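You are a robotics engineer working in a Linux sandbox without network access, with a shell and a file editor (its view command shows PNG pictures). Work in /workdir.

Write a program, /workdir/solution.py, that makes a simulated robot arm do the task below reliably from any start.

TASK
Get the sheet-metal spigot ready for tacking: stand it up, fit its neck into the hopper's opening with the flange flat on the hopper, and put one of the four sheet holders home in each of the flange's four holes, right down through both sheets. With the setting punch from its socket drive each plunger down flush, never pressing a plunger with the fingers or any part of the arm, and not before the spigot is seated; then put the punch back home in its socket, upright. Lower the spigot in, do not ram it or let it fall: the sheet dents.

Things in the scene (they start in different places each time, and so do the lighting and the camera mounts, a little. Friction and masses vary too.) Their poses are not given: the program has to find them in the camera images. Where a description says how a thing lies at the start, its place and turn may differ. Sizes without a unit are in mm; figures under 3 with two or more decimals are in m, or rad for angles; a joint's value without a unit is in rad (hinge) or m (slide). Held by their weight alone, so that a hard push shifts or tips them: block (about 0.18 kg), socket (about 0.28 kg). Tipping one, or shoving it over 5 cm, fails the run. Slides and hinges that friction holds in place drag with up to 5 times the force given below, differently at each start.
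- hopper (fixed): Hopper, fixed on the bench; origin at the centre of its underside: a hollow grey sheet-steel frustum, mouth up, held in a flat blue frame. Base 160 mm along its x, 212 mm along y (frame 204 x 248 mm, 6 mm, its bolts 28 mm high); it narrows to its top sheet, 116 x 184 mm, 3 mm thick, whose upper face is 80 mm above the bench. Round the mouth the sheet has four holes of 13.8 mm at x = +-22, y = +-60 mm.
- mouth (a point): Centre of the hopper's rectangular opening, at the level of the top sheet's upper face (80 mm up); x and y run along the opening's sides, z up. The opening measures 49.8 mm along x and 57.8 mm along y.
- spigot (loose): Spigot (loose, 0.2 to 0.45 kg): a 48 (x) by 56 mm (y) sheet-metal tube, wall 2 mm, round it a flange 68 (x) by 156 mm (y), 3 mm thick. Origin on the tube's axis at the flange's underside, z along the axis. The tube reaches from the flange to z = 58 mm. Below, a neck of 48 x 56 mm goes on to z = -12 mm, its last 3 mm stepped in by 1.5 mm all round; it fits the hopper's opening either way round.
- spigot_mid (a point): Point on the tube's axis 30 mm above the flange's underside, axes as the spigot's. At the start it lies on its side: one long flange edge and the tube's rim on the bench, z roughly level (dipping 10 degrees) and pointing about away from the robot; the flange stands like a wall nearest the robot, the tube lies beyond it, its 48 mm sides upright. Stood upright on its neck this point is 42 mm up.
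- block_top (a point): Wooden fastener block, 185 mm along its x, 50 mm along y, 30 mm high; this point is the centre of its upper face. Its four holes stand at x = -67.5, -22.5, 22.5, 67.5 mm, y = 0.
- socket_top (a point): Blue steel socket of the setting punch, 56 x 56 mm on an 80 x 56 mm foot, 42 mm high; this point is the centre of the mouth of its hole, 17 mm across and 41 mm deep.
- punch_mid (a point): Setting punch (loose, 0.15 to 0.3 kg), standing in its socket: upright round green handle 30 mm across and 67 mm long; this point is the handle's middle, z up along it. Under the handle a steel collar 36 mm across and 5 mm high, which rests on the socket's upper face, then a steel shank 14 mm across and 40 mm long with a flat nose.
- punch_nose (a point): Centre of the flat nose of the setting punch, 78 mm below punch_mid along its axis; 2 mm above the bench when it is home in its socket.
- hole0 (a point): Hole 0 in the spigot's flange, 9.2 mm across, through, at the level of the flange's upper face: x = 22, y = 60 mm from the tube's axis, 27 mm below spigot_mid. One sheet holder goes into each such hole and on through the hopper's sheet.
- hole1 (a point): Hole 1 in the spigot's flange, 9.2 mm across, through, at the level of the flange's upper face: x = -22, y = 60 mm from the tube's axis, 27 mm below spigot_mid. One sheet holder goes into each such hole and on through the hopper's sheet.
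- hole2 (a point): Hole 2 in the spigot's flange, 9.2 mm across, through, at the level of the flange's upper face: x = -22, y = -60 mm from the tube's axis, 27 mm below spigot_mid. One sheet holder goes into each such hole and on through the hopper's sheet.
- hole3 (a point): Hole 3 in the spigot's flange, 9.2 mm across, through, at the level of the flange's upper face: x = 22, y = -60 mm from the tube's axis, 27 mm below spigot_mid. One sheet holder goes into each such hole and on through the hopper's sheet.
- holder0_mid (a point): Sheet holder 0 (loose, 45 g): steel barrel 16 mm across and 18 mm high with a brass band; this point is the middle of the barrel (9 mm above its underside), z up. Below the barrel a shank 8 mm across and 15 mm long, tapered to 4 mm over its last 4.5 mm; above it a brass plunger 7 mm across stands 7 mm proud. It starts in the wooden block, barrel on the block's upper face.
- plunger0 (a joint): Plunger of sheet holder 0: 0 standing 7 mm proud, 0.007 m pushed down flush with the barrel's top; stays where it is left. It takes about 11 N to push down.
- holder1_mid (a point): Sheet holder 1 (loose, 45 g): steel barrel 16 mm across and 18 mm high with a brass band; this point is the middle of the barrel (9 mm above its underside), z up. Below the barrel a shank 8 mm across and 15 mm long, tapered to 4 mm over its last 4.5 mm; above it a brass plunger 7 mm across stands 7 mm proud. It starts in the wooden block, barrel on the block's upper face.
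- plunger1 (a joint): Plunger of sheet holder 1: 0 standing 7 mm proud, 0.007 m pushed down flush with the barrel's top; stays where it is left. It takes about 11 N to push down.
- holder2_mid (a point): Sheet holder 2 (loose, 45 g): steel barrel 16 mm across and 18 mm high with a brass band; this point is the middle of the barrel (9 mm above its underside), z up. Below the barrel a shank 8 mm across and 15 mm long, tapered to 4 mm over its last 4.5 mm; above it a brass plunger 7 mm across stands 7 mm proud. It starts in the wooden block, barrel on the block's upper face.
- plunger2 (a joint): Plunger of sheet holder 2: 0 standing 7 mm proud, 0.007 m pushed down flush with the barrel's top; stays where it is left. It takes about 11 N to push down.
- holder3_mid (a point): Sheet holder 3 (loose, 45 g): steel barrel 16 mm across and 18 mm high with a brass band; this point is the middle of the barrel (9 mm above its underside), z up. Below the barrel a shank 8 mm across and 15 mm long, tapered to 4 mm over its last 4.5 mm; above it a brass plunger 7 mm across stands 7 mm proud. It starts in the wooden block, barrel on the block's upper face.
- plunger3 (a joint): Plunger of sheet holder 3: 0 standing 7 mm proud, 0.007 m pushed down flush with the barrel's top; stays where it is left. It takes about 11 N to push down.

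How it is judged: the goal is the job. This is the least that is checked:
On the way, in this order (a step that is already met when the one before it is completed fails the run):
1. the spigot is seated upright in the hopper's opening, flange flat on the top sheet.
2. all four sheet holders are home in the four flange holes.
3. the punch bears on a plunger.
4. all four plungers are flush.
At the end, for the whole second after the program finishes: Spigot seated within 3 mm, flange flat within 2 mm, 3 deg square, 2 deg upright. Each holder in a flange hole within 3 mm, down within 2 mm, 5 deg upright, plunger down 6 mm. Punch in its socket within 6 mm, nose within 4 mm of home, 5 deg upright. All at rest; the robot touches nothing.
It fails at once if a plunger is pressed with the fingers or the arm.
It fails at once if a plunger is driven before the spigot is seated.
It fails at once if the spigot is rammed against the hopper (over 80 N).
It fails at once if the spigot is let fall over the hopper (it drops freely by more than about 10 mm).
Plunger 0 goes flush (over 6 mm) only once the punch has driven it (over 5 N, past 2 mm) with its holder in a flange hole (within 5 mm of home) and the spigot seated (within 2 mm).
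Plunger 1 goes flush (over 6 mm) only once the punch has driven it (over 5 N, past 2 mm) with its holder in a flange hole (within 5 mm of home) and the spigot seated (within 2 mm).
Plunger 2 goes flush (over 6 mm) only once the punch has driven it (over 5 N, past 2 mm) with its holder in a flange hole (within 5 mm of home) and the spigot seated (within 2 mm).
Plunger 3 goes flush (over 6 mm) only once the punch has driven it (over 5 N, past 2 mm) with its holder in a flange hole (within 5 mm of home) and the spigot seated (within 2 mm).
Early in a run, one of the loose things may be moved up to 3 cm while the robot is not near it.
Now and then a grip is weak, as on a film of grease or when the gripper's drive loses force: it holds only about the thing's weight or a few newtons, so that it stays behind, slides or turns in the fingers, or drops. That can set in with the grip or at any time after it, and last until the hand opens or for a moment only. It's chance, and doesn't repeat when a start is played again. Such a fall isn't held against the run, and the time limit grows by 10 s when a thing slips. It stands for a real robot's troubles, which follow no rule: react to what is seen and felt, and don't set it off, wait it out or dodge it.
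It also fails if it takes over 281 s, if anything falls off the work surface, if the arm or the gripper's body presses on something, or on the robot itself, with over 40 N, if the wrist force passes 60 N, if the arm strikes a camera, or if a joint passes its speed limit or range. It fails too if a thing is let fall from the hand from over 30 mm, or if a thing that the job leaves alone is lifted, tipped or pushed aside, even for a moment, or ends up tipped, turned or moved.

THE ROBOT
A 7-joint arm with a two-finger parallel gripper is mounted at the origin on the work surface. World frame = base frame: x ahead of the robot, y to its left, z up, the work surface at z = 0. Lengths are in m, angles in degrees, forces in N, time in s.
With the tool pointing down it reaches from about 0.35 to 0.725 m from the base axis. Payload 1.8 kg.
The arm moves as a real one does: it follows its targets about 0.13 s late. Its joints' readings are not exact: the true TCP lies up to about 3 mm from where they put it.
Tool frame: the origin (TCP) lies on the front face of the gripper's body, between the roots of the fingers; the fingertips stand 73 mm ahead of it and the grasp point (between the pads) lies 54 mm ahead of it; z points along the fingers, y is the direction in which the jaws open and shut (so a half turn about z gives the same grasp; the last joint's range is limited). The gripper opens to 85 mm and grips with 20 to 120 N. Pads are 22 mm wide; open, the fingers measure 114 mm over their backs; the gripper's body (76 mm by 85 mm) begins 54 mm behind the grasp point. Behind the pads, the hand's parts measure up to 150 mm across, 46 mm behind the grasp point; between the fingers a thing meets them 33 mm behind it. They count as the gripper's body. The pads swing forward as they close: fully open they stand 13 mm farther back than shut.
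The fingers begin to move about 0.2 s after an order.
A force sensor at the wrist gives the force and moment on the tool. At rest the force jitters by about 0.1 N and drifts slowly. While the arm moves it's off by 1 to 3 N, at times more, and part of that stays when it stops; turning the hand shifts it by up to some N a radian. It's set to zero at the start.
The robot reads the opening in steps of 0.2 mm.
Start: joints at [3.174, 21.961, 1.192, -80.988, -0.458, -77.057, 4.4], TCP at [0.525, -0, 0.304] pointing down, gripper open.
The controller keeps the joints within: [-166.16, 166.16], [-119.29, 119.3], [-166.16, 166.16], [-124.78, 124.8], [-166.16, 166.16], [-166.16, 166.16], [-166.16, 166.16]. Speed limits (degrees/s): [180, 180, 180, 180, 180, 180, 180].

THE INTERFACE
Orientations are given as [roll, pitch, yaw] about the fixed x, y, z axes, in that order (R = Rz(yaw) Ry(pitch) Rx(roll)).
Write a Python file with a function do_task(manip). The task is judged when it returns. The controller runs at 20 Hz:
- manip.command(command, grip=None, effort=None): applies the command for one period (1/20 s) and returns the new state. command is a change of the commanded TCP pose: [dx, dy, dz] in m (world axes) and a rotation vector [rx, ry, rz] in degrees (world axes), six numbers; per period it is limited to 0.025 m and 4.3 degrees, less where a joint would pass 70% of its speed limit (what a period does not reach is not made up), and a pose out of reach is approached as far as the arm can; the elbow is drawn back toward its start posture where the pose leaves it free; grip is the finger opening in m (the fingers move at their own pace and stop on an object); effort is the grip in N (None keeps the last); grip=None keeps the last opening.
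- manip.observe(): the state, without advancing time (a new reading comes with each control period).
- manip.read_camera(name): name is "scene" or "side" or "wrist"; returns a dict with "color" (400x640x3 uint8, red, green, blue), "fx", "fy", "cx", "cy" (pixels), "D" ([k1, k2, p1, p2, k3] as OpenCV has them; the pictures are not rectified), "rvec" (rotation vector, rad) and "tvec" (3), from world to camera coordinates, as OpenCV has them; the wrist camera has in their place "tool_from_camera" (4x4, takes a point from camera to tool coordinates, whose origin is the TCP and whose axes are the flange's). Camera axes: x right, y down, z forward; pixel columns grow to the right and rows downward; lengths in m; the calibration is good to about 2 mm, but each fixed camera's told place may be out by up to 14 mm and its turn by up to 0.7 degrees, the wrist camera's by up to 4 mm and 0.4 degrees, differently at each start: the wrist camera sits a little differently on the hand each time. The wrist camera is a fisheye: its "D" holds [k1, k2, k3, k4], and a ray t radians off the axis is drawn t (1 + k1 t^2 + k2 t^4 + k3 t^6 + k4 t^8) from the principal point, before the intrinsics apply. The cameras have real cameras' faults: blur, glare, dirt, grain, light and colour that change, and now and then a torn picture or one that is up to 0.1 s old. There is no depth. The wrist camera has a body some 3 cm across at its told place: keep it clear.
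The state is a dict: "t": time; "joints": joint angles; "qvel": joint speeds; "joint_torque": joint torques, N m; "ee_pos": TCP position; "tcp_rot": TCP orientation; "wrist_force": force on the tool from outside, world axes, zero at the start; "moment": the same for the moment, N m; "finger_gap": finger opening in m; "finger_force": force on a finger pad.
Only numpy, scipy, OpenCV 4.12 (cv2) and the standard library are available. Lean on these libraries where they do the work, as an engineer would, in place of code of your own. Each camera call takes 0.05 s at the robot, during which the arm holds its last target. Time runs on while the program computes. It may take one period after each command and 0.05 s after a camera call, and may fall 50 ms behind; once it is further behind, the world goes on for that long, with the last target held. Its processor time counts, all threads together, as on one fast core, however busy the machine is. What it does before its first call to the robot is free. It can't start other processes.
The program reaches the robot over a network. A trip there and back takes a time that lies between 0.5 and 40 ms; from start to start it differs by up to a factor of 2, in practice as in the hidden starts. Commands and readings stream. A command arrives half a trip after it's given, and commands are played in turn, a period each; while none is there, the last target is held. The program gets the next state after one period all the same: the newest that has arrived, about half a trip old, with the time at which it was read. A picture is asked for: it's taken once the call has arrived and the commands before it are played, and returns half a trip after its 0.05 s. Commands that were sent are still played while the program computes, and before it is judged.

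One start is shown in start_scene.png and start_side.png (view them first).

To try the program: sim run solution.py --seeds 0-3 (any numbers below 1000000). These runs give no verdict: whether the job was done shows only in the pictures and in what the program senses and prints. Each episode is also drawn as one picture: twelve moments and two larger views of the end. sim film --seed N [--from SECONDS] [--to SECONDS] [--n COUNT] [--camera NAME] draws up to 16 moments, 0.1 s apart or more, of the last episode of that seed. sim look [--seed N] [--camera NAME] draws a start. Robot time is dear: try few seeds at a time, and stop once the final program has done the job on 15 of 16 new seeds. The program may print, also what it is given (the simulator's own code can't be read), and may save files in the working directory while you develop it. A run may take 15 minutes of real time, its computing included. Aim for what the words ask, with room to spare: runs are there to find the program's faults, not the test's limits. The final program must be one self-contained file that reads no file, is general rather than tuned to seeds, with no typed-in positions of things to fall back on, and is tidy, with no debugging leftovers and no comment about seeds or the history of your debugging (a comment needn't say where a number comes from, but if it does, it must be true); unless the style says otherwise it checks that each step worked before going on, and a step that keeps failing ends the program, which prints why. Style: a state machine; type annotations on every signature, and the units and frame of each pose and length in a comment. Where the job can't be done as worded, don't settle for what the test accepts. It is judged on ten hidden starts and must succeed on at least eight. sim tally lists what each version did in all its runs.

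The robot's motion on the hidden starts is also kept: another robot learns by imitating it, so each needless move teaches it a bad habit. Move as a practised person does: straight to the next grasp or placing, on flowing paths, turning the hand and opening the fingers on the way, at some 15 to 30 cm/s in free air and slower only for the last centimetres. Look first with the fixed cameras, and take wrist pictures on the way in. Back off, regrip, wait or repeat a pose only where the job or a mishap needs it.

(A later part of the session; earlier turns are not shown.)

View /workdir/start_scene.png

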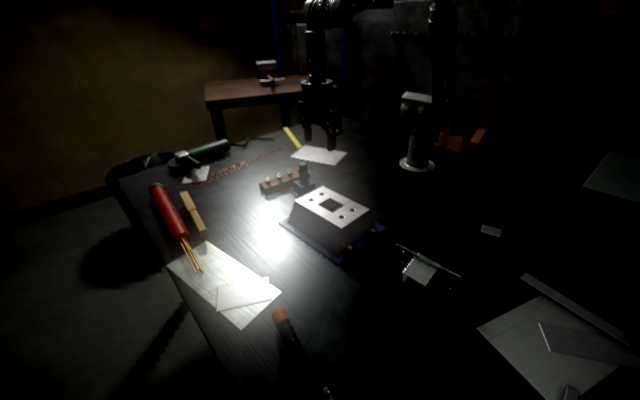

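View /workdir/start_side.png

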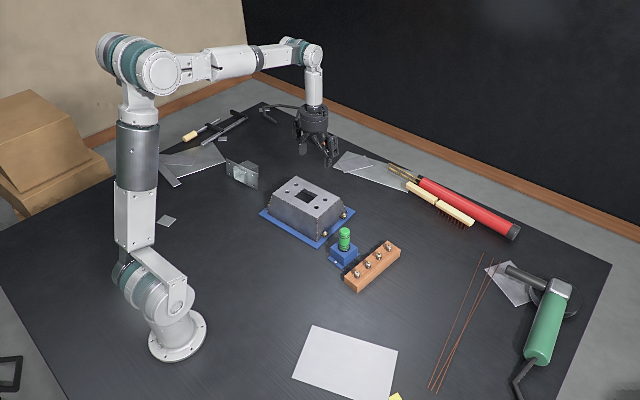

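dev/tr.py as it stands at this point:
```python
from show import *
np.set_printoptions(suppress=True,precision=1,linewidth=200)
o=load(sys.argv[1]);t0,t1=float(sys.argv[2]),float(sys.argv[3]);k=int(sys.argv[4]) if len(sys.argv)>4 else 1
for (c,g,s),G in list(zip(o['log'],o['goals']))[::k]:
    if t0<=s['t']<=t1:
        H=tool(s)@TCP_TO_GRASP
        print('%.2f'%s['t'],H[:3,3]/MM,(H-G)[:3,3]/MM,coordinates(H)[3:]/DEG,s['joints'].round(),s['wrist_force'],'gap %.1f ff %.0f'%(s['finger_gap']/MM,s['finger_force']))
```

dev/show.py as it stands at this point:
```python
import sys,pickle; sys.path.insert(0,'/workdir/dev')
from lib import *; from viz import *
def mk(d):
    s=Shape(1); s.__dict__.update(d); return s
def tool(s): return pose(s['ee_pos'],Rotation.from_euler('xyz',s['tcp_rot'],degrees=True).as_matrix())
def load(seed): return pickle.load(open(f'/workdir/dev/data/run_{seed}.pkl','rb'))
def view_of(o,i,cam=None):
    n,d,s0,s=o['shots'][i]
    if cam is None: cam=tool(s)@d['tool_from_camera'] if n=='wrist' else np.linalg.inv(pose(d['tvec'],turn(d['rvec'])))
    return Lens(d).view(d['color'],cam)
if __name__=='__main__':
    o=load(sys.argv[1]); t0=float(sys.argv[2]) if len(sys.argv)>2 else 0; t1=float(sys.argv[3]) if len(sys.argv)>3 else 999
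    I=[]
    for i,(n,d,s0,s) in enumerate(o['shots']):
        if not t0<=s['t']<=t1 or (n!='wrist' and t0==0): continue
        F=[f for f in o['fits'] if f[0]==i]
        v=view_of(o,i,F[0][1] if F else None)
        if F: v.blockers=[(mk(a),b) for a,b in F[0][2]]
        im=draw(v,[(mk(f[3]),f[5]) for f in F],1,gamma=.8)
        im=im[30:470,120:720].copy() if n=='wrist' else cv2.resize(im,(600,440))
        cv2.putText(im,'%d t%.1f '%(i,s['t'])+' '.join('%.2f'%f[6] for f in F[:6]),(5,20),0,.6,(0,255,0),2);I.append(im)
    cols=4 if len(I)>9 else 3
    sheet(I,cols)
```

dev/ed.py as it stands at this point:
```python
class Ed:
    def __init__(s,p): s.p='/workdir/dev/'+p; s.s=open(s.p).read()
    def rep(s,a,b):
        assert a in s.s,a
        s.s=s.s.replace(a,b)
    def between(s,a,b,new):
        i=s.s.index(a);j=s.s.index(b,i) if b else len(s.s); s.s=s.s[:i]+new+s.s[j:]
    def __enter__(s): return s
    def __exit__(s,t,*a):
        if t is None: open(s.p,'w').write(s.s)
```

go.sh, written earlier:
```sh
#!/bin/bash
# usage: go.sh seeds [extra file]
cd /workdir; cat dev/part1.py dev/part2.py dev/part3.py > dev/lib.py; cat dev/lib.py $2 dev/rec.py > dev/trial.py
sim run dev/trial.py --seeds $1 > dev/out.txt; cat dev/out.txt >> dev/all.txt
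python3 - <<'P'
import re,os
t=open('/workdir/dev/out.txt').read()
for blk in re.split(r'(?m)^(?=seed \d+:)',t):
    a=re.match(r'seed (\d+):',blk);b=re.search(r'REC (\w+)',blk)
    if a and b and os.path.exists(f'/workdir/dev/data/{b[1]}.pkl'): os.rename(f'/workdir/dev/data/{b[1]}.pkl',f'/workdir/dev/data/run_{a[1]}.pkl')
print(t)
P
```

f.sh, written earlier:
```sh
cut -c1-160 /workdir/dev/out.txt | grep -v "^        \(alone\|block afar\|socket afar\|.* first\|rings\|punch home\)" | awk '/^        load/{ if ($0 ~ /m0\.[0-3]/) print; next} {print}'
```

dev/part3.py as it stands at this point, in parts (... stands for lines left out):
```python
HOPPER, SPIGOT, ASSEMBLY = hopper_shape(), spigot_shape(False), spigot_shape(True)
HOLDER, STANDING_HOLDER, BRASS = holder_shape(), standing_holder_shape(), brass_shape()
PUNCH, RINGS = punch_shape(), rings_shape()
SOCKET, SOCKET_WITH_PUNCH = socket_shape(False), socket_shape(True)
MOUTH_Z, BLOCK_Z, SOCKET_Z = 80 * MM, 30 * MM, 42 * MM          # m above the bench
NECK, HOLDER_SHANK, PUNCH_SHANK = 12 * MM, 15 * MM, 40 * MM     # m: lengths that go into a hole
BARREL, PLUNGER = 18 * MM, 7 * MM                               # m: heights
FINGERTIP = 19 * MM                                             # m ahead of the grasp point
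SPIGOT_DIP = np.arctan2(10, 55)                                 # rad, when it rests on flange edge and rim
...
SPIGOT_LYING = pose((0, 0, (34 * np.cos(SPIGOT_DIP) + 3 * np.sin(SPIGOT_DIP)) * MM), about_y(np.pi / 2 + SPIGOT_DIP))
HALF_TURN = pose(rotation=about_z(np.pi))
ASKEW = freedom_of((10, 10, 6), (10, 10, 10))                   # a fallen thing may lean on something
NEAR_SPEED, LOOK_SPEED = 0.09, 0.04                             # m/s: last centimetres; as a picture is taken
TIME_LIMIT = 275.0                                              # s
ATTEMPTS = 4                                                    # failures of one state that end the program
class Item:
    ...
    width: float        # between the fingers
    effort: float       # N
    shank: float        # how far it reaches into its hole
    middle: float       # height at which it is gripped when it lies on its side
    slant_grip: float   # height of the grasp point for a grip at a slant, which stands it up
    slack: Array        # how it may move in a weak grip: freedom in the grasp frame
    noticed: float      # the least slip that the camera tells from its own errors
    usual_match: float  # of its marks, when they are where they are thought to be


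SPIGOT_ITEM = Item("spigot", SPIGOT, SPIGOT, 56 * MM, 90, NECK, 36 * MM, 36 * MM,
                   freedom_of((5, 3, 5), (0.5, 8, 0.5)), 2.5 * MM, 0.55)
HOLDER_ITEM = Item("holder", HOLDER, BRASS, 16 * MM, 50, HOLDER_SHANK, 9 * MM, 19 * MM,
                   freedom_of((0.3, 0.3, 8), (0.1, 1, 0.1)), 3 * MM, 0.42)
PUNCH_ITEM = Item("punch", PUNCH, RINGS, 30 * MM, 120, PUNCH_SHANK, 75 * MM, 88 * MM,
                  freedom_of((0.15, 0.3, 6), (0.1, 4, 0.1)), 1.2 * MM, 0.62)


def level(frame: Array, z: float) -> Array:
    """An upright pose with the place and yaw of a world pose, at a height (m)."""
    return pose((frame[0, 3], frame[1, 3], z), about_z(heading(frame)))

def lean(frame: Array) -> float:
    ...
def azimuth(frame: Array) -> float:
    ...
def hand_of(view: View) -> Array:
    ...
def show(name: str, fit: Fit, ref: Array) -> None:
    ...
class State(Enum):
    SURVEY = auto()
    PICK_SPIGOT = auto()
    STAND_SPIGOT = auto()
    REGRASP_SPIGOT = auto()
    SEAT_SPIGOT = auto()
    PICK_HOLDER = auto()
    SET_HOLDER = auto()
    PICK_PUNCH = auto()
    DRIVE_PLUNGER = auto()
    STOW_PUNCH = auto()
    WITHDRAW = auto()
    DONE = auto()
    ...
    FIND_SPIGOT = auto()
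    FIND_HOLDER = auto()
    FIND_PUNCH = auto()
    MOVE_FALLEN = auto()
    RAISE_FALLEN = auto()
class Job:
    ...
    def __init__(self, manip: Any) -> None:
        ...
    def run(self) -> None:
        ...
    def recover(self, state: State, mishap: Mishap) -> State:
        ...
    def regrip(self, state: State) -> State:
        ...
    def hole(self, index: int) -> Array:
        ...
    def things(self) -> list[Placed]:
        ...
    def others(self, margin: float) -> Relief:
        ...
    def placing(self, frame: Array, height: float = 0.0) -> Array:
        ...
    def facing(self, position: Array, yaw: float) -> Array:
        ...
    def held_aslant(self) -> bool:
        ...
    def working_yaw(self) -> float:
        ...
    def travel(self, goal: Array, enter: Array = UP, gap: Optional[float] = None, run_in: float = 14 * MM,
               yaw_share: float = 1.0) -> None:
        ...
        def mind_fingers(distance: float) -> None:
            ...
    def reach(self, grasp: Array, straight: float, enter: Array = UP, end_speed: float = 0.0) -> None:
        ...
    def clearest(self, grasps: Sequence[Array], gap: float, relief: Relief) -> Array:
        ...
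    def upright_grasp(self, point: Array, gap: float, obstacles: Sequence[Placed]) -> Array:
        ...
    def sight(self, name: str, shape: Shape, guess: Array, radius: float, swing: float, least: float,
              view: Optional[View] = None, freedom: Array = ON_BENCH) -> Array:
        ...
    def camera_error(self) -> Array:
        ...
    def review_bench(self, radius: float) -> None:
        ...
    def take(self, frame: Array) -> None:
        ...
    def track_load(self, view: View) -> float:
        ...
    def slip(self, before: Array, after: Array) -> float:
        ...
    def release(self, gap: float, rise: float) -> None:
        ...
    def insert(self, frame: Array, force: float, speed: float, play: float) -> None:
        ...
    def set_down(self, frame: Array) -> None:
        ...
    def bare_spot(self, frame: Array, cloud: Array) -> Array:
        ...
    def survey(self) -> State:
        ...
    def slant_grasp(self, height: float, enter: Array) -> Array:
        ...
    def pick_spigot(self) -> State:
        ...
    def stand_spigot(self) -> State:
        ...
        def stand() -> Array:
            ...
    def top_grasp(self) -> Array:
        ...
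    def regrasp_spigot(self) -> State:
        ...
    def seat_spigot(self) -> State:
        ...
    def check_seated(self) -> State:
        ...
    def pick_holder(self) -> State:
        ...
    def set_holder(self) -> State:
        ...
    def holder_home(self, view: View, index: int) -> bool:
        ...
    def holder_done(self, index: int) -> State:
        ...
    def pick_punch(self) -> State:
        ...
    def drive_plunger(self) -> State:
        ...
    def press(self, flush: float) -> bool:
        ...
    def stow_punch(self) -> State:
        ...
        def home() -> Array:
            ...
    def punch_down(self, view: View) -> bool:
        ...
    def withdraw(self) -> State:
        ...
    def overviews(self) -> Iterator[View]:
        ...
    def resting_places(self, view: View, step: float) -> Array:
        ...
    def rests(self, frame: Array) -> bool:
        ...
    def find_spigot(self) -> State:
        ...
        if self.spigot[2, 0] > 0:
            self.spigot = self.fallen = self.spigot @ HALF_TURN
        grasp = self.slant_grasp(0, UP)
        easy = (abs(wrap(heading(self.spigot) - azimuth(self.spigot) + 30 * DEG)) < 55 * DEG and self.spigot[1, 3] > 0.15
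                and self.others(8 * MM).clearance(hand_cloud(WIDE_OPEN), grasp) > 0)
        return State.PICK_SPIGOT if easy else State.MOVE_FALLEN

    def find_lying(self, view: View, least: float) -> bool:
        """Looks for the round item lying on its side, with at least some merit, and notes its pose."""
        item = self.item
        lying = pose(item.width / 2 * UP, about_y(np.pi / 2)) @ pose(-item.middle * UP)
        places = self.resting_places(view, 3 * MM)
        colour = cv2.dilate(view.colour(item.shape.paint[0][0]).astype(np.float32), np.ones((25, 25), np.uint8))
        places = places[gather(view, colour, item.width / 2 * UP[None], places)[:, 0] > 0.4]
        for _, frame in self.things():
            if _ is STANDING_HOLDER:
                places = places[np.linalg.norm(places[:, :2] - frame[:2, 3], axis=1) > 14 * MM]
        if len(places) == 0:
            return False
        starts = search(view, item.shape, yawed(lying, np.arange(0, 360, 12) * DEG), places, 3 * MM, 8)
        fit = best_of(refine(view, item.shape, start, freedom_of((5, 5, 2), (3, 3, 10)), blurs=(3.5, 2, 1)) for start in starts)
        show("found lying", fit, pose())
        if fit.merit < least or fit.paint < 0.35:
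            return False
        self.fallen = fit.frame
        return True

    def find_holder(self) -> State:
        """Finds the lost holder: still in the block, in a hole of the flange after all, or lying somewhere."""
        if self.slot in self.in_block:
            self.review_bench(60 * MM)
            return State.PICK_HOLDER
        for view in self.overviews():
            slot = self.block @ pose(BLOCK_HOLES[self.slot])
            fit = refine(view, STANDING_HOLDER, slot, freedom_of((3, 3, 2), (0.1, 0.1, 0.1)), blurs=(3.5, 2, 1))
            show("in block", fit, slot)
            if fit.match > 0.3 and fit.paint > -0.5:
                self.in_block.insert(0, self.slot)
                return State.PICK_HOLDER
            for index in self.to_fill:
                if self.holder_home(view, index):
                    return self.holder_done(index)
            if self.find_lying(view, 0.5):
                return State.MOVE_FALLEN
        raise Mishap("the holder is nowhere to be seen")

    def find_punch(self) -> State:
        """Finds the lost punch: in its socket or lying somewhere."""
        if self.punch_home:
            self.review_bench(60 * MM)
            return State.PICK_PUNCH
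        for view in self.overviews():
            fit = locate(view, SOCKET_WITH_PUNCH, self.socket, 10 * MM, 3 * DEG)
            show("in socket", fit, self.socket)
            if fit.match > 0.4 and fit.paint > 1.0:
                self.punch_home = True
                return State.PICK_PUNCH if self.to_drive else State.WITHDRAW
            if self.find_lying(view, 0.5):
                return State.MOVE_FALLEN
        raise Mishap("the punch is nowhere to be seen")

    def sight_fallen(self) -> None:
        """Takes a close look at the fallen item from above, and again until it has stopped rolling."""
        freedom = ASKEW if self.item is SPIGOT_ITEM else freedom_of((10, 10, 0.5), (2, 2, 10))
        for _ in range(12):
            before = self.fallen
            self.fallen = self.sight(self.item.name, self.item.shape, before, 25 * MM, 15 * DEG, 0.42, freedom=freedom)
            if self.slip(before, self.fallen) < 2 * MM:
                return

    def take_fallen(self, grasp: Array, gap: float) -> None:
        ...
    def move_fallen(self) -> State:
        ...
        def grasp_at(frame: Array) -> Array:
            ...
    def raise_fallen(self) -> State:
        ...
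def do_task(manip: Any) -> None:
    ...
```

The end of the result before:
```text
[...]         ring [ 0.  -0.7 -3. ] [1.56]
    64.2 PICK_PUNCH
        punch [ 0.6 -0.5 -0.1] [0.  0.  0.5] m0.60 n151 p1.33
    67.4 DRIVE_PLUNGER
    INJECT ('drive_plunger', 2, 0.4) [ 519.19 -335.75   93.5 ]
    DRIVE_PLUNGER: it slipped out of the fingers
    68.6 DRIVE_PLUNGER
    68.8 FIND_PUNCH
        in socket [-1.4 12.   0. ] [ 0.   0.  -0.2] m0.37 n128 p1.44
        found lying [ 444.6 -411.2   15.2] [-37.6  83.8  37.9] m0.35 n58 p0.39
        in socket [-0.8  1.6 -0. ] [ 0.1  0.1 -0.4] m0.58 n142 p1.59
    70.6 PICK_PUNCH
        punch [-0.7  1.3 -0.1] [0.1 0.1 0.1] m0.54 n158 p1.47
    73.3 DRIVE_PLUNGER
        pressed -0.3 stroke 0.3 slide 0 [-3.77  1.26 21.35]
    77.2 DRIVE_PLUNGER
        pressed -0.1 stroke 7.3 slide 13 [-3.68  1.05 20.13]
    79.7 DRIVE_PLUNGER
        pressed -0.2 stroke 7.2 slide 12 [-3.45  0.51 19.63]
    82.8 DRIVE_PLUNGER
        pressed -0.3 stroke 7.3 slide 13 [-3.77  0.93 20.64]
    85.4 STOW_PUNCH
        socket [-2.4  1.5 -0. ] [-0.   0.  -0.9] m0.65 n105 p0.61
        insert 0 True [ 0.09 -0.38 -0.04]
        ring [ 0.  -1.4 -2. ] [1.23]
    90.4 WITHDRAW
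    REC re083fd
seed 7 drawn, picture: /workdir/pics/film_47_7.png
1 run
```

```bash
cd /workdir; python3 dev/tr.py 7 55.3 59.6 3 | awk -F']' '{print $1"]"$5"]"$6}' | tail -22; sed "s/__PLAN__/('drive_plunger',1,1.75)/" dev/inject.py > dev/extra.py; cat >> dev/extra.py <<'E'
_sv=Job.survey
def _sv2(self):
    _sv(self); return State.PICK_PUNCH
Job.survey=_sv2
_fp=Job.find_punch
def _fp2(self):
    self.to_drive=[]; return _fp(self)
Job.find_punch=_fp2
_dp=Job.drive_plunger
def _dp2(self):
    self.spigot,keep=self.hopper,self.spigot
    try: return _dp(self)
    finally: self.spigot=keep
Job.drive_plunger=_dp2
E
dev/go.sh 8-9 dev/extra.py > /dev/null; bash dev/f.sh | grep -v "m0.00 n0"
```

```text
56.28 [ 523.3 -338.5  147.1] [-0.7 -1.7 -2.2] gap 29.0 ff 38
56.43 [ 525.3 -331.1  163.4] [-0.8 -2.5 -2.6] gap 29.0 ff 38
56.58 [ 532.4 -310.   178.5] [-0.4 -3.4 -2.4] gap 29.0 ff 38
56.73 [ 542.3 -280.   193.1] [-0.9 -3.3 -2.2] gap 29.0 ff 38
56.88 [ 554.  -243.1  206.1] [ 0.1 -2.4 -2.7] gap 29.0 ff 38
57.03 [ 565.  -202.7  216. ] [-0.5 -3.5 -3.3] gap 29.0 ff 38
57.18 [ 576.9 -162.8  224.6] [-1.4 -3.4 -2. ] gap 29.0 ff 38
57.33 [ 588.5 -123.   230.9] [-0.2 -1.9 -3.3] gap 29.0 ff 38
57.48 [598.7 -86.3 236.4] [-0.8 -0.3 -2. ] gap 29.0 ff 38
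57.63 [605.4 -64.5 235.7] [-0.2 -1.9 -2.9] gap 29.0 ff 38
57.78 [608.7 -53.1 229.5] [-1.1 -1.9 -2.9] gap 29.0 ff 38
57.93 [613.4 -48.2 221.2] [ 0.3 -1.9 -2.2] gap 29.0 ff 38
58.15 [611.8 -49.1 204. ] [-0.9 -1.9 -3.5] gap 29.0 ff 38
58.30 [611.7 -48.4 201.4] [-0.7 -2.1 -2.5] gap 29.0 ff 38
58.45 [611.5 -48.9 200.1] [-0.7 -2.2 -2.2] gap 29.0 ff 38
58.60 [611.3 -50.4 198.1] [-0.6 -2.2 -2.4] gap 29.0 ff 38
58.75 [611.2 -51.3 194.8] [-1.  -2.2  0.5] gap 29.0 ff 39
58.90 [611.4 -50.7 193.3] [-1.6 -2.3  3.2] gap 29.0 ff 39
59.05 [611.7 -50.2 191.6] [-2.7 -1.7 10. ] gap 27.9 ff 117
59.20 [611.6 -50.2 188.5] [-2.9 -2.4 10.1] gap 27.9 ff 117
59.35 [611.7 -50.3 185.9] [-3.4 -2.2 13. ] gap 27.9 ff 118
59.50 [612.4 -50.3 185.6] [-4.6 -1.9 22. ] gap 27.9 ff 119
seed 8: ran (15.92 s, 0.76 s of it while the program computed)
  peaks (forces smoothed over 0.04 s; joint_speed as a share of its limit): {'wrist_N': 5.29, 'joint_speed': 0.21}
  printed:
    0.0 SURVEY
        hopper start [ 5.9 19.4 -1. ] [-0.   0.1  0.1] m0.97 n203 p0.86
    0.7 PICK_PUNCH
        punch [ 0.4 -0.7 -0.1] [-0.   0.1  0.4] m0.62 n169 p1.31
        taken [ 0.1  0.3 -0. ] [ 0.   0.1 -0. ] m0.86 n102 p1.64
    4.7 DRIVE_PLUNGER
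    DRIVE_PLUNGER: the grip has gone weak
    4.8 DRIVE_PLUNGER
        taken [ 0.2 -0.2 -0. ] [0.1 0.2 0. ] m0.84 n103 p1.60
    5.8 DRIVE_PLUNGER
        press end 
    DRIVE_PLUNGER: the plunger did not go flush
    9.3 DRIVE_PLUNGER
    9.8 DRIVE_PLUNGER
        press end 
    DRIVE_PLUNGER: the plunger did not go flush
    12.0 DRIVE_PLUNGER
    12.4 DRIVE_PLUNGER
        press end 
    DRIVE_PLUNGER: the plunger did not go flush
    Giving up: DRIVE_PLUNGER failed 4 times, last because the plunger did not go flush.
    REC r8f7ebd
seed 9: stopped at 12.02 s: the arm or the gripper's body pressed on something with over 40 N (gripper body on punch_c2) (12.02 s, 1.17 s of it while the progra
  peaks (forces smoothed over 0.04 s; joint_speed as a share of its limit): {'wrist_N': 6.02, 'joint_speed': 0.27}
  printed:
    0.0 SURVEY
        hopper start [ 19.1 -11.1  -0.2] [ 0.  -0.  -0.3] m0.97 n124 p0.62
    0.7 PICK_PUNCH
        punch [-5.   0.5 -0.1] [-0.   0.1  1.7] m0.58 n175 p1.52
        taken [-3.2  0.5  0. ] [-0.1  0.1  0. ] m0.70 n109 p1.57
    4.7 DRIVE_PLUNGER
    INJECT ('drive_plunger', 1, 1.75) [650.11 -38.68 228.98]
        load [ 0.2 -1.6  1. ] [-1.1 -0.2 -0. ] m0.13 n81 p0.03
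        wide [  7.2 -43.2  -0.3] [-30.2  -5.1  -0.2] m0.27 n108 p0.04
    DRIVE_PLUNGER: it slipped out of the fingers
    7.2 DRIVE_PLUNGER
    7.4 FIND_PUNCH
        in socket [-4.5  1.6  0.1] [-0.  -0.   0.1] m0.48 n136 p0.61
        found lying [624.6  69.3  95.5] [ 43.6  80.5 -44.8] m0.38 n62 p1.00
    7.5 MOVE_FALLEN
        punch [-13.5 -12.3  -0. ] [-1.2 -0.9 10.4] m0.32 n121 p1.00
        punch [-1.5 -0.5 -0. ] [0.2 0.2 1.9] m0.32 n120 p1.00
        touched True [ 0.03 -0.04 -8.39]
    Traceback (most recent call last):
      File "/workdir/dev/trial.py", line 1975, in do_task
        try: _do(_Proxy(m))
             ~~~^^^^^^^^^^^
      File "/workdir/dev/trial.py", line 1912, in do_task
        Job(manip).run()
        ~~~~~~~~~~~~~~^^
      File "/workdir/dev/trial.py", line 1157, in run
        state = getattr(self, state.name.lower())()
      File "/workdir/dev/trial.py", line 1920, in g
        _inj['seen'][name]=_inj['seen'].get(name,0)+1; _inj['cur']=name; _inj['t0']=self.arm.state['t']; return f(self)
                                                                                                                ~^^^^^^
      File "/workdir/dev/trial.py", line 1880, in move_fallen
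        self.take_fallen(grasp_at(self.fallen), gap)
        ~~~~~~~~~~~~~~~~^^^^^^^^^^^^^^^^^^^^^^^^^^^^
      File "/workdir/dev/trial.py", line 1856, in take_fallen
        self.take(self.fallen)
        ~~~~~~~~~^^^^^^^^^^^^^
      File "/workdir/dev/trial.py", line 1322, in take
        arm.close(item.width, item.effort)
        ~~~~~~~~~^^^^^^^^^^^^^^^^^^^^^^^^^
      File "/workdir/dev/trial.py", line 988, in close
        self.step(self.goal)
        ~~~~~~~~~^^^^^^^^^^^
      File "/workdir/dev/trial.py", line 1971, in _st
        _REC['goals'].append(goal); _step(self,goal,*a,**k)
                                    ~~~~~^^^^^^^^^^^^^^^^^^
      File "/workdir/dev/trial.py", line 861, in step
        self._send(shift, twist)
        ~~~~~~~~~~^^^^^^^^^^^^^^
      File "/workdir/dev/trial.py", line 1931, in _send1
        _send0(self,shift,twist); self.grip=g
        ~~~~~~^^^^^^^^^^^^^^^^^^
      File "/workdir/dev/trial.py", line 873, in _send
        self.state = self.manip.command(np.r_[shift, twist / DEG].tolist(), grip=self.grip[0], effort=self.grip[1])
                     ~~~~~~~~~~~~~~~~~~^^^^^^^^^^^^^^^^^^^^^^^^^^^^^^^^^^^^^^^^^^^^^^^^^^^^^^^^^^^^^^^^^^^^^^^^^^^^
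      File "/workdir/dev/trial.py", line 1956, in command
        st=s.m.command(c,grip=grip,effort=effort); _REC['log'].append((c,grip,st)); return st
    Over: ended
    
    REC r3c378c
seed 8 drawn, picture: /workdir/pics/film_49_8.png
seed 9 drawn, picture: /workdir/pics/film_49_9.png
2 run
```

```bash
cd /workdir/dev; python3 show.py 9 7 13; python3 tr.py 9 11 12.1 2 | awk -F']' '{print $1"]"$3"]"$5"]"$6}'
```

View /workdir/m.png

```text
11.03 [662.9   3.5 101.3] [-44.7   0.    0. ] [-0.8 -1.  -0.2] gap 48.0 ff 0
11.13 [662.9   3.8  99.3] [-44.7   0.    0. ] [-1.2 -1.2  0.2] gap 48.0 ff 0
11.23 [662.9   3.9  97.3] [-44.7   0.   -0. ] [-0.7 -1.2 -0.1] gap 48.0 ff 0
11.33 [662.9   3.9  96.2] [-44.6  -0.   -0. ] [-1.1 -0.8  3.9] gap 48.0 ff 0
11.43 [662.9   3.7  96.1] [-44.5  -0.2  -0.2] [-1.1 -1.5  5.7] gap 48.0 ff 0
11.53 [662.9   3.8  96.1] [-44.9  -0.2  -0.1] [-0.9 -1.3  5.9] gap 48.0 ff 0
11.63 [662.8   3.9  96.1] [-44.9  -0.1  -0.1] [-0.  -1.4  4.5] gap 48.0 ff 0
11.73 [661.3   4.5  96.4] [-44.9   0.2  -0.3] [-0.2 -1.3  0.6] gap 48.0 ff 0
11.83 [660.5   5.2  96.6] [-44.8   0.4  -0.3] [-0.9 -0.9 -0.2] gap 48.0 ff 0
11.93 [661.3   4.8  98.2] [-44.7   0.3  -0.2] [-0.7 -1.1 -0.2] gap 44.4 ff 0
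```

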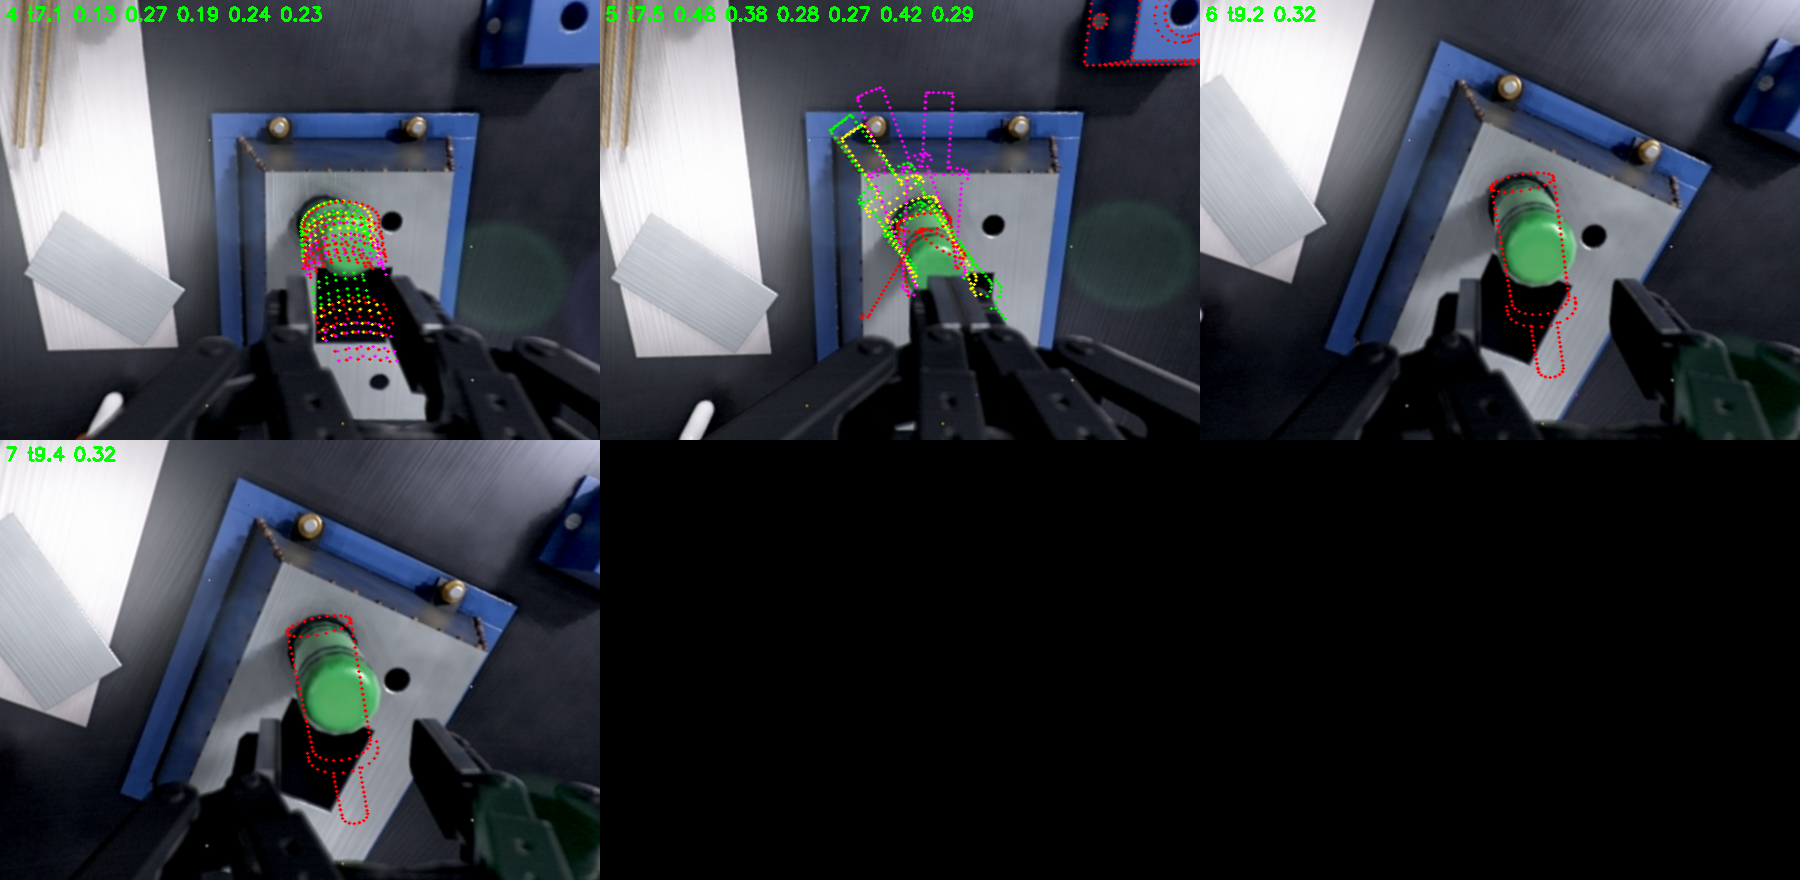

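```bash
cd /workdir/dev && python3 - <<'E'
from ed import Ed
with Ed('part3.py') as e:
    e.rep("    usual_match: float  # of its marks, when they are where they are thought to be\n","    usual_match: float  # of its marks, when they are where they are thought to be\n    found: float        # merit from which a fit of the fallen thing is believed\n")
    e.rep("2.5 * MM, 0.55)","2.5 * MM, 0.55, 0.45)")
    e.rep("3 * MM, 0.42)","3 * MM, 0.42, 0.52)")
    e.rep("1.2 * MM, 0.62)","1.2 * MM, 0.62, 0.72)")
    e.rep("def find_lying(self, view: View, least: float)","def find_lying(self, view: View)")
    e.rep("lying on its side, with at least some merit, and notes","lying on its side and notes")
    e.rep("if fit.merit < least or fit.paint < 0.35","if fit.merit < item.found or fit.paint < 0.35")
    e.rep("self.find_lying(view, 0.5)","self.find_lying(view)")
    e.rep('''        for _, frame in self.things():
            if _ is STANDING_HOLDER:''','''        for shape, frame in self.things():
            if shape is STANDING_HOLDER:''')
    e.rep('''        freedom = ASKEW if self.item is SPIGOT_ITEM else''','''        item = self.item
        freedom = ASKEW if item is SPIGOT_ITEM else''')
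    e.rep("self.sight(self.item.name, self.item.shape, before, 25 * MM, 15 * DEG, 0.42, freedom=freedom)","self.sight(item.name, item.shape, before, 25 * MM, 15 * DEG, item.found, freedom=freedom)")
    e.rep('''        self.take(self.fallen)
''','''        arm.close(item.width, 25)       # gently at first, in case it does not lie as it seems to
        self.take(self.fallen)
''')
E
cd ..; sed -i "s/'drive_plunger',1,1.75/'drive_plunger',1,1.0/" dev/extra.py; dev/go.sh 8-9 dev/extra.py > /dev/null; bash dev/f.sh | grep -v "m0.00 n0"
```

```text
seed 8: ran (84.48 s, 3.7 s of it while the program computed)
  peaks (forces smoothed over 0.04 s; joint_speed as a share of its limit): {'wrist_N': 37.65, 'joint_speed': 0.47}
  printed:
    0.0 SURVEY
        hopper start [ 6.  19.4 -0.9] [-0.1  0.1  0.1] m0.94 n203 p1.03
    0.6 PICK_PUNCH
        punch [ 0.4 -0.7 -0.2] [-0.   0.1  0.4] m0.62 n168 p1.34
        taken [ 0.1  0.4 -0. ] [ 0.   0.1 -0. ] m0.86 n102 p1.67
    4.7 DRIVE_PLUNGER
    INJECT ('drive_plunger', 1, 1.0) [ 500.59 -212.88  169.84]
    DRIVE_PLUNGER: it slipped out of the fingers
    6.5 DRIVE_PLUNGER
    6.7 FIND_PUNCH
        in socket [-2.3  1.8  0. ] [ 0.  -0.  -0.4] m0.65 n36 p0.17
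        found lying [ 507.2 -187.1   14.9] [-4.3 89.   4.4] m0.27 n74 p0.50
        in socket [-2.3  1.6  0. ] [ 0.  -0.  -1.1] m0.51 n87 p0.35
        found lying [ 520.  -193.    16.1] [ 1.3 91.  -1.3] m0.76 n78 p0.64
    8.2 MOVE_FALLEN
        punch [-0.4  0.1  0.2] [-0.  -0.3 -0.4] m0.68 n114 p1.00
        touched True [ 0.15 -0.09 -6.63]
        taken [-1.4 -7.  -0.2] [ 0.  0. -0.] m0.26 n95 p0.50
        wide [ 2.3  0.2 33.7] [-1.7 20.6 -0. ] m0.28 n77 p0.33
        SLIP 2.6148766417297375
        set down True [350.15 241.77  17.13] [  33.   33.    3. -106.   -3.  -41.   33.]
    17.6 RAISE_FALLEN
        punch [-2.4 -2.7 -0. ] [ 0.2 -2.4  1. ] m0.60 n110 p1.00
        punch [ 1.1  0.3 -0.3] [ 0.1 -0.8  0.1] m0.61 n112 p1.00
    RAISE_FALLEN: the hand ran into something
    20.8 RAISE_FALLEN
    21.3 FIND_PUNCH
        found lying [532.7 282.5  15.2] [ 101.7   34.4 -108.9] m0.33 n82 p0.00
        found lying [351.7 239.   15.4] [-3.3 92.1  3.1] m0.60 n121 p1.00
    23.9 MOVE_FALLEN
        punch [1.  1.6 0.3] [ 0.1 -1.6  1. ] m0.69 n114 p0.75
        punch [0.2 0.1 0.4] [ 0.1 -1.2 -0.2] m0.63 n113 p0.75
        touched True [ 0.17  0.09 -8.  ]
        taken [-0.5 -5.7  1.5] [-0.   0.1  0. ] m0.19 n95 p0.26
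        wide [  1.7   0.1 -42.8] [  0.9 -11.   -0. ] m0.19 n104 p0.72
        SLIP 2.888533837498371
        set down True [349.24 242.28  19.74] [  38.   35.   -5. -102.    4.  -44.   26.]
    38.8 RAISE_FALLEN
        punch [-4.9 -1.8  0. ] [ 0.2 -2.   0.9] m0.61 n108 p1.00
        punch [ 0.9 -0.1  0.1] [ 0.1 -0.5  0.1] m0.61 n109 p1.00
    RAISE_FALLEN: the hand ran into something
    42.1 RAISE_FALLEN
    42.6 FIND_PUNCH
        found lying [530.6 281.4  15.1] [ 104.5   35.6 -106.6] m0.23 n83 p0.00
        found lying [349.7 241.7  17.3] [-3.5 88.8  3.6] m0.59 n120 p1.00
    45.2 MOVE_FALLEN
        punch [-0.4  0.5 -0. ] [-0.2  2.1  0.4] m0.69 n114 p0.75
        punch [ 0.4 -0.   0.3] [ 0.1 -0.7  0. ] m0.64 n113 p0.75
        touched True [ 0.25  0.14 -8.13]
        taken [-3.5 -7.5 -2.9] [-0.  0. -0.] m0.18 n98 p0.52
        wide [0.  0.4 4.7] [-0.3  3.4 -0. ] m0.39 n100 p0.12
        SLIP 1.2205732172573571
        set down True [349.36 242.56  18.16] [  39.   34.   -5. -103.    4.  -42.   26.]
    59.6 RAISE_FALLEN
        punch [-1.7 -1.5  0.1] [ 0.1 -1.2  0.6] m0.59 n110 p1.00
        punch [0.1 0.1 0. ] [-0.1  1.1 -0.1] m0.60 n111 p1.00
    RAISE_FALLEN: the hand ran into something
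    62.9 RAISE_FALLEN
    63.4 FIND_PUNCH
        found lying [532.4 283.1  15.6] [ 104.4   34.5 -107.8] m0.28 n81 p0.00
        found lying [351.3 242.2  13.3] [-3.  95.4  2.5] m0.53 n114 p1.00
    65.9 MOVE_FALLEN
        punch [-2.   0.9  0.2] [ 0.  -0.2  1.2] m0.50 n115 p0.75
        punch [-0.3  0.6  0. ] [ 0.1 -1.8 -0.7] m0.49 n116 p0.75
        punch [6.1 0.1 0.2] [ 0.1 -1.2 -0.1] m0.52 n116 p0.75
        punch [-6.2 -0.3  0.1] [-0.1  0.6  0.1] m0.50 n115 p0.75
        punch [0.7 0.  0.3] [-0.1  0.8  0. ] m0.51 n115 p0.75
        touched True [ 0.19 -0.23  2.17]
        taken [-2.3 -0.5  5.6] [ 0.  -0.1 -0.1] m0.75 n101 p0.25
        wide [-0.8  0.2 21.5] [-1. 13.  0.] m0.37 n81 p0.06
        SLIP 3.477997637759543
        set down True [350.69 242.16   7.85] [  42.   32.   -8. -107.    2.  -36.   29.]
    81.0 RAISE_FALLEN
        punch [-1.4 -0.7 -0. ] [-0.1  0.7  1.2] m0.60 n107 p1.00
        punch [-0.   0.2 -0. ] [-0.1  1.1 -0.2] m0.61 n110 p1.00
    RAISE_FALLEN: the hand ran into something
    Giving up: RAISE_FALLEN failed 4 times, last because the hand ran into something.
    REC r8f7ebd
seed 9: ran (42.04 s, 1.82 s of it while the program computed)
  peaks (forces smoothed over 0.04 s; joint_speed as a share of its limit): {'wrist_N': 10.69, 'joint_speed': 0.49}
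  printed:
    0.0 SURVEY
        hopper start [ 19.1 -11.1  -0.2] [ 0.  -0.  -0.3] m0.97 n124 p0.62
    0.6 PICK_PUNCH
        punch [-5.   0.6 -0.1] [-0.   0.1  1.7] m0.58 n176 p1.52
        taken [-3.2  0.5 -0. ] [-0.1  0.   0. ] m0.71 n108 p1.55
    4.6 DRIVE_PLUNGER
    INJECT ('drive_plunger', 1, 1.0) [ 549.38 -150.51  169.83]
    DRIVE_PLUNGER: it slipped out of the fingers
    6.4 DRIVE_PLUNGER
    6.6 FIND_PUNCH
        in socket [-4.4  0.7 -0. ] [-0.  -0.   0.7] m0.41 n181 p0.70
        found lying [ 621.4 -187.5   15.1] [-25.5  85.   26.5] m0.56 n52 p1.00
    6.8 MOVE_FALLEN
        punch [-19.7  -8.4  -0. ] [-0.7  1.   2.7] m0.24 n92 p0.00
        punch [-21.6  -7.4   0. ] [ 0.  -0.   0.8] m0.33 n80 p0.00
        punch [-22.3  -7.4  -0. ] [-0.7  1.   0.3] m0.31 n82 p0.00
    MOVE_FALLEN: the punch is not seen where it should be
    11.5 MOVE_FALLEN
    12.1 FIND_PUNCH
        found lying [ 677.3 -238.4   15.6] [-34.5  85.   34.6] m0.50 n84 p0.90
    12.1 MOVE_FALLEN
        punch [-8.1  3.   0.1] [-0.9  0.9 -1.4] m0.59 n110 p1.00
        punch [-0.2  0.1  0. ] [-0.3  0.3  0.1] m0.56 n111 p1.00
        touched True [ 0.07 -0.12 -5.32]
        taken [ 0.3  5.1 -0.9] [-0.  0. -0.] m0.64 n120 p1.23
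        set down True [332.34 263.83  13.47] [  24.   31.   20. -110.  -17.  -40. -135.]
    26.2 RAISE_FALLEN
        punch [0.6 2.6 0.3] [ 0.  -0.3  0.1] m0.55 n115 p1.00
        punch [0.2 0.  0.2] [-0.1  1.  -0.1] m0.61 n114 p1.00
        touched True [ 0.79 -1.6  -4.15]
        taken [ 2.2 -2.2  0.1] [-0.  0.  0.] m0.50 n75 p0.11
    33.1 STOW_PUNCH
        wide [-0.1  3.4 11.5] [0. 0. 0.] m0.36 n77 p-0.13
        socket [-5.6  3.5 -0. ] [ 0.  -0.  -0.2] m0.74 n57 p0.35
        insert 0 True [ 2.39 -0.59 39.92]
        felt in True [ 4.56 -0.5   0.84]
    40.0 WITHDRAW
    Done: spigot seated, four holders set, punch home.
    REC r3c378c
seed 8 drawn, picture: /workdir/pics/film_51_8.png
seed 9 drawn, picture: /workdir/pics/film_51_9.png
2 run
```

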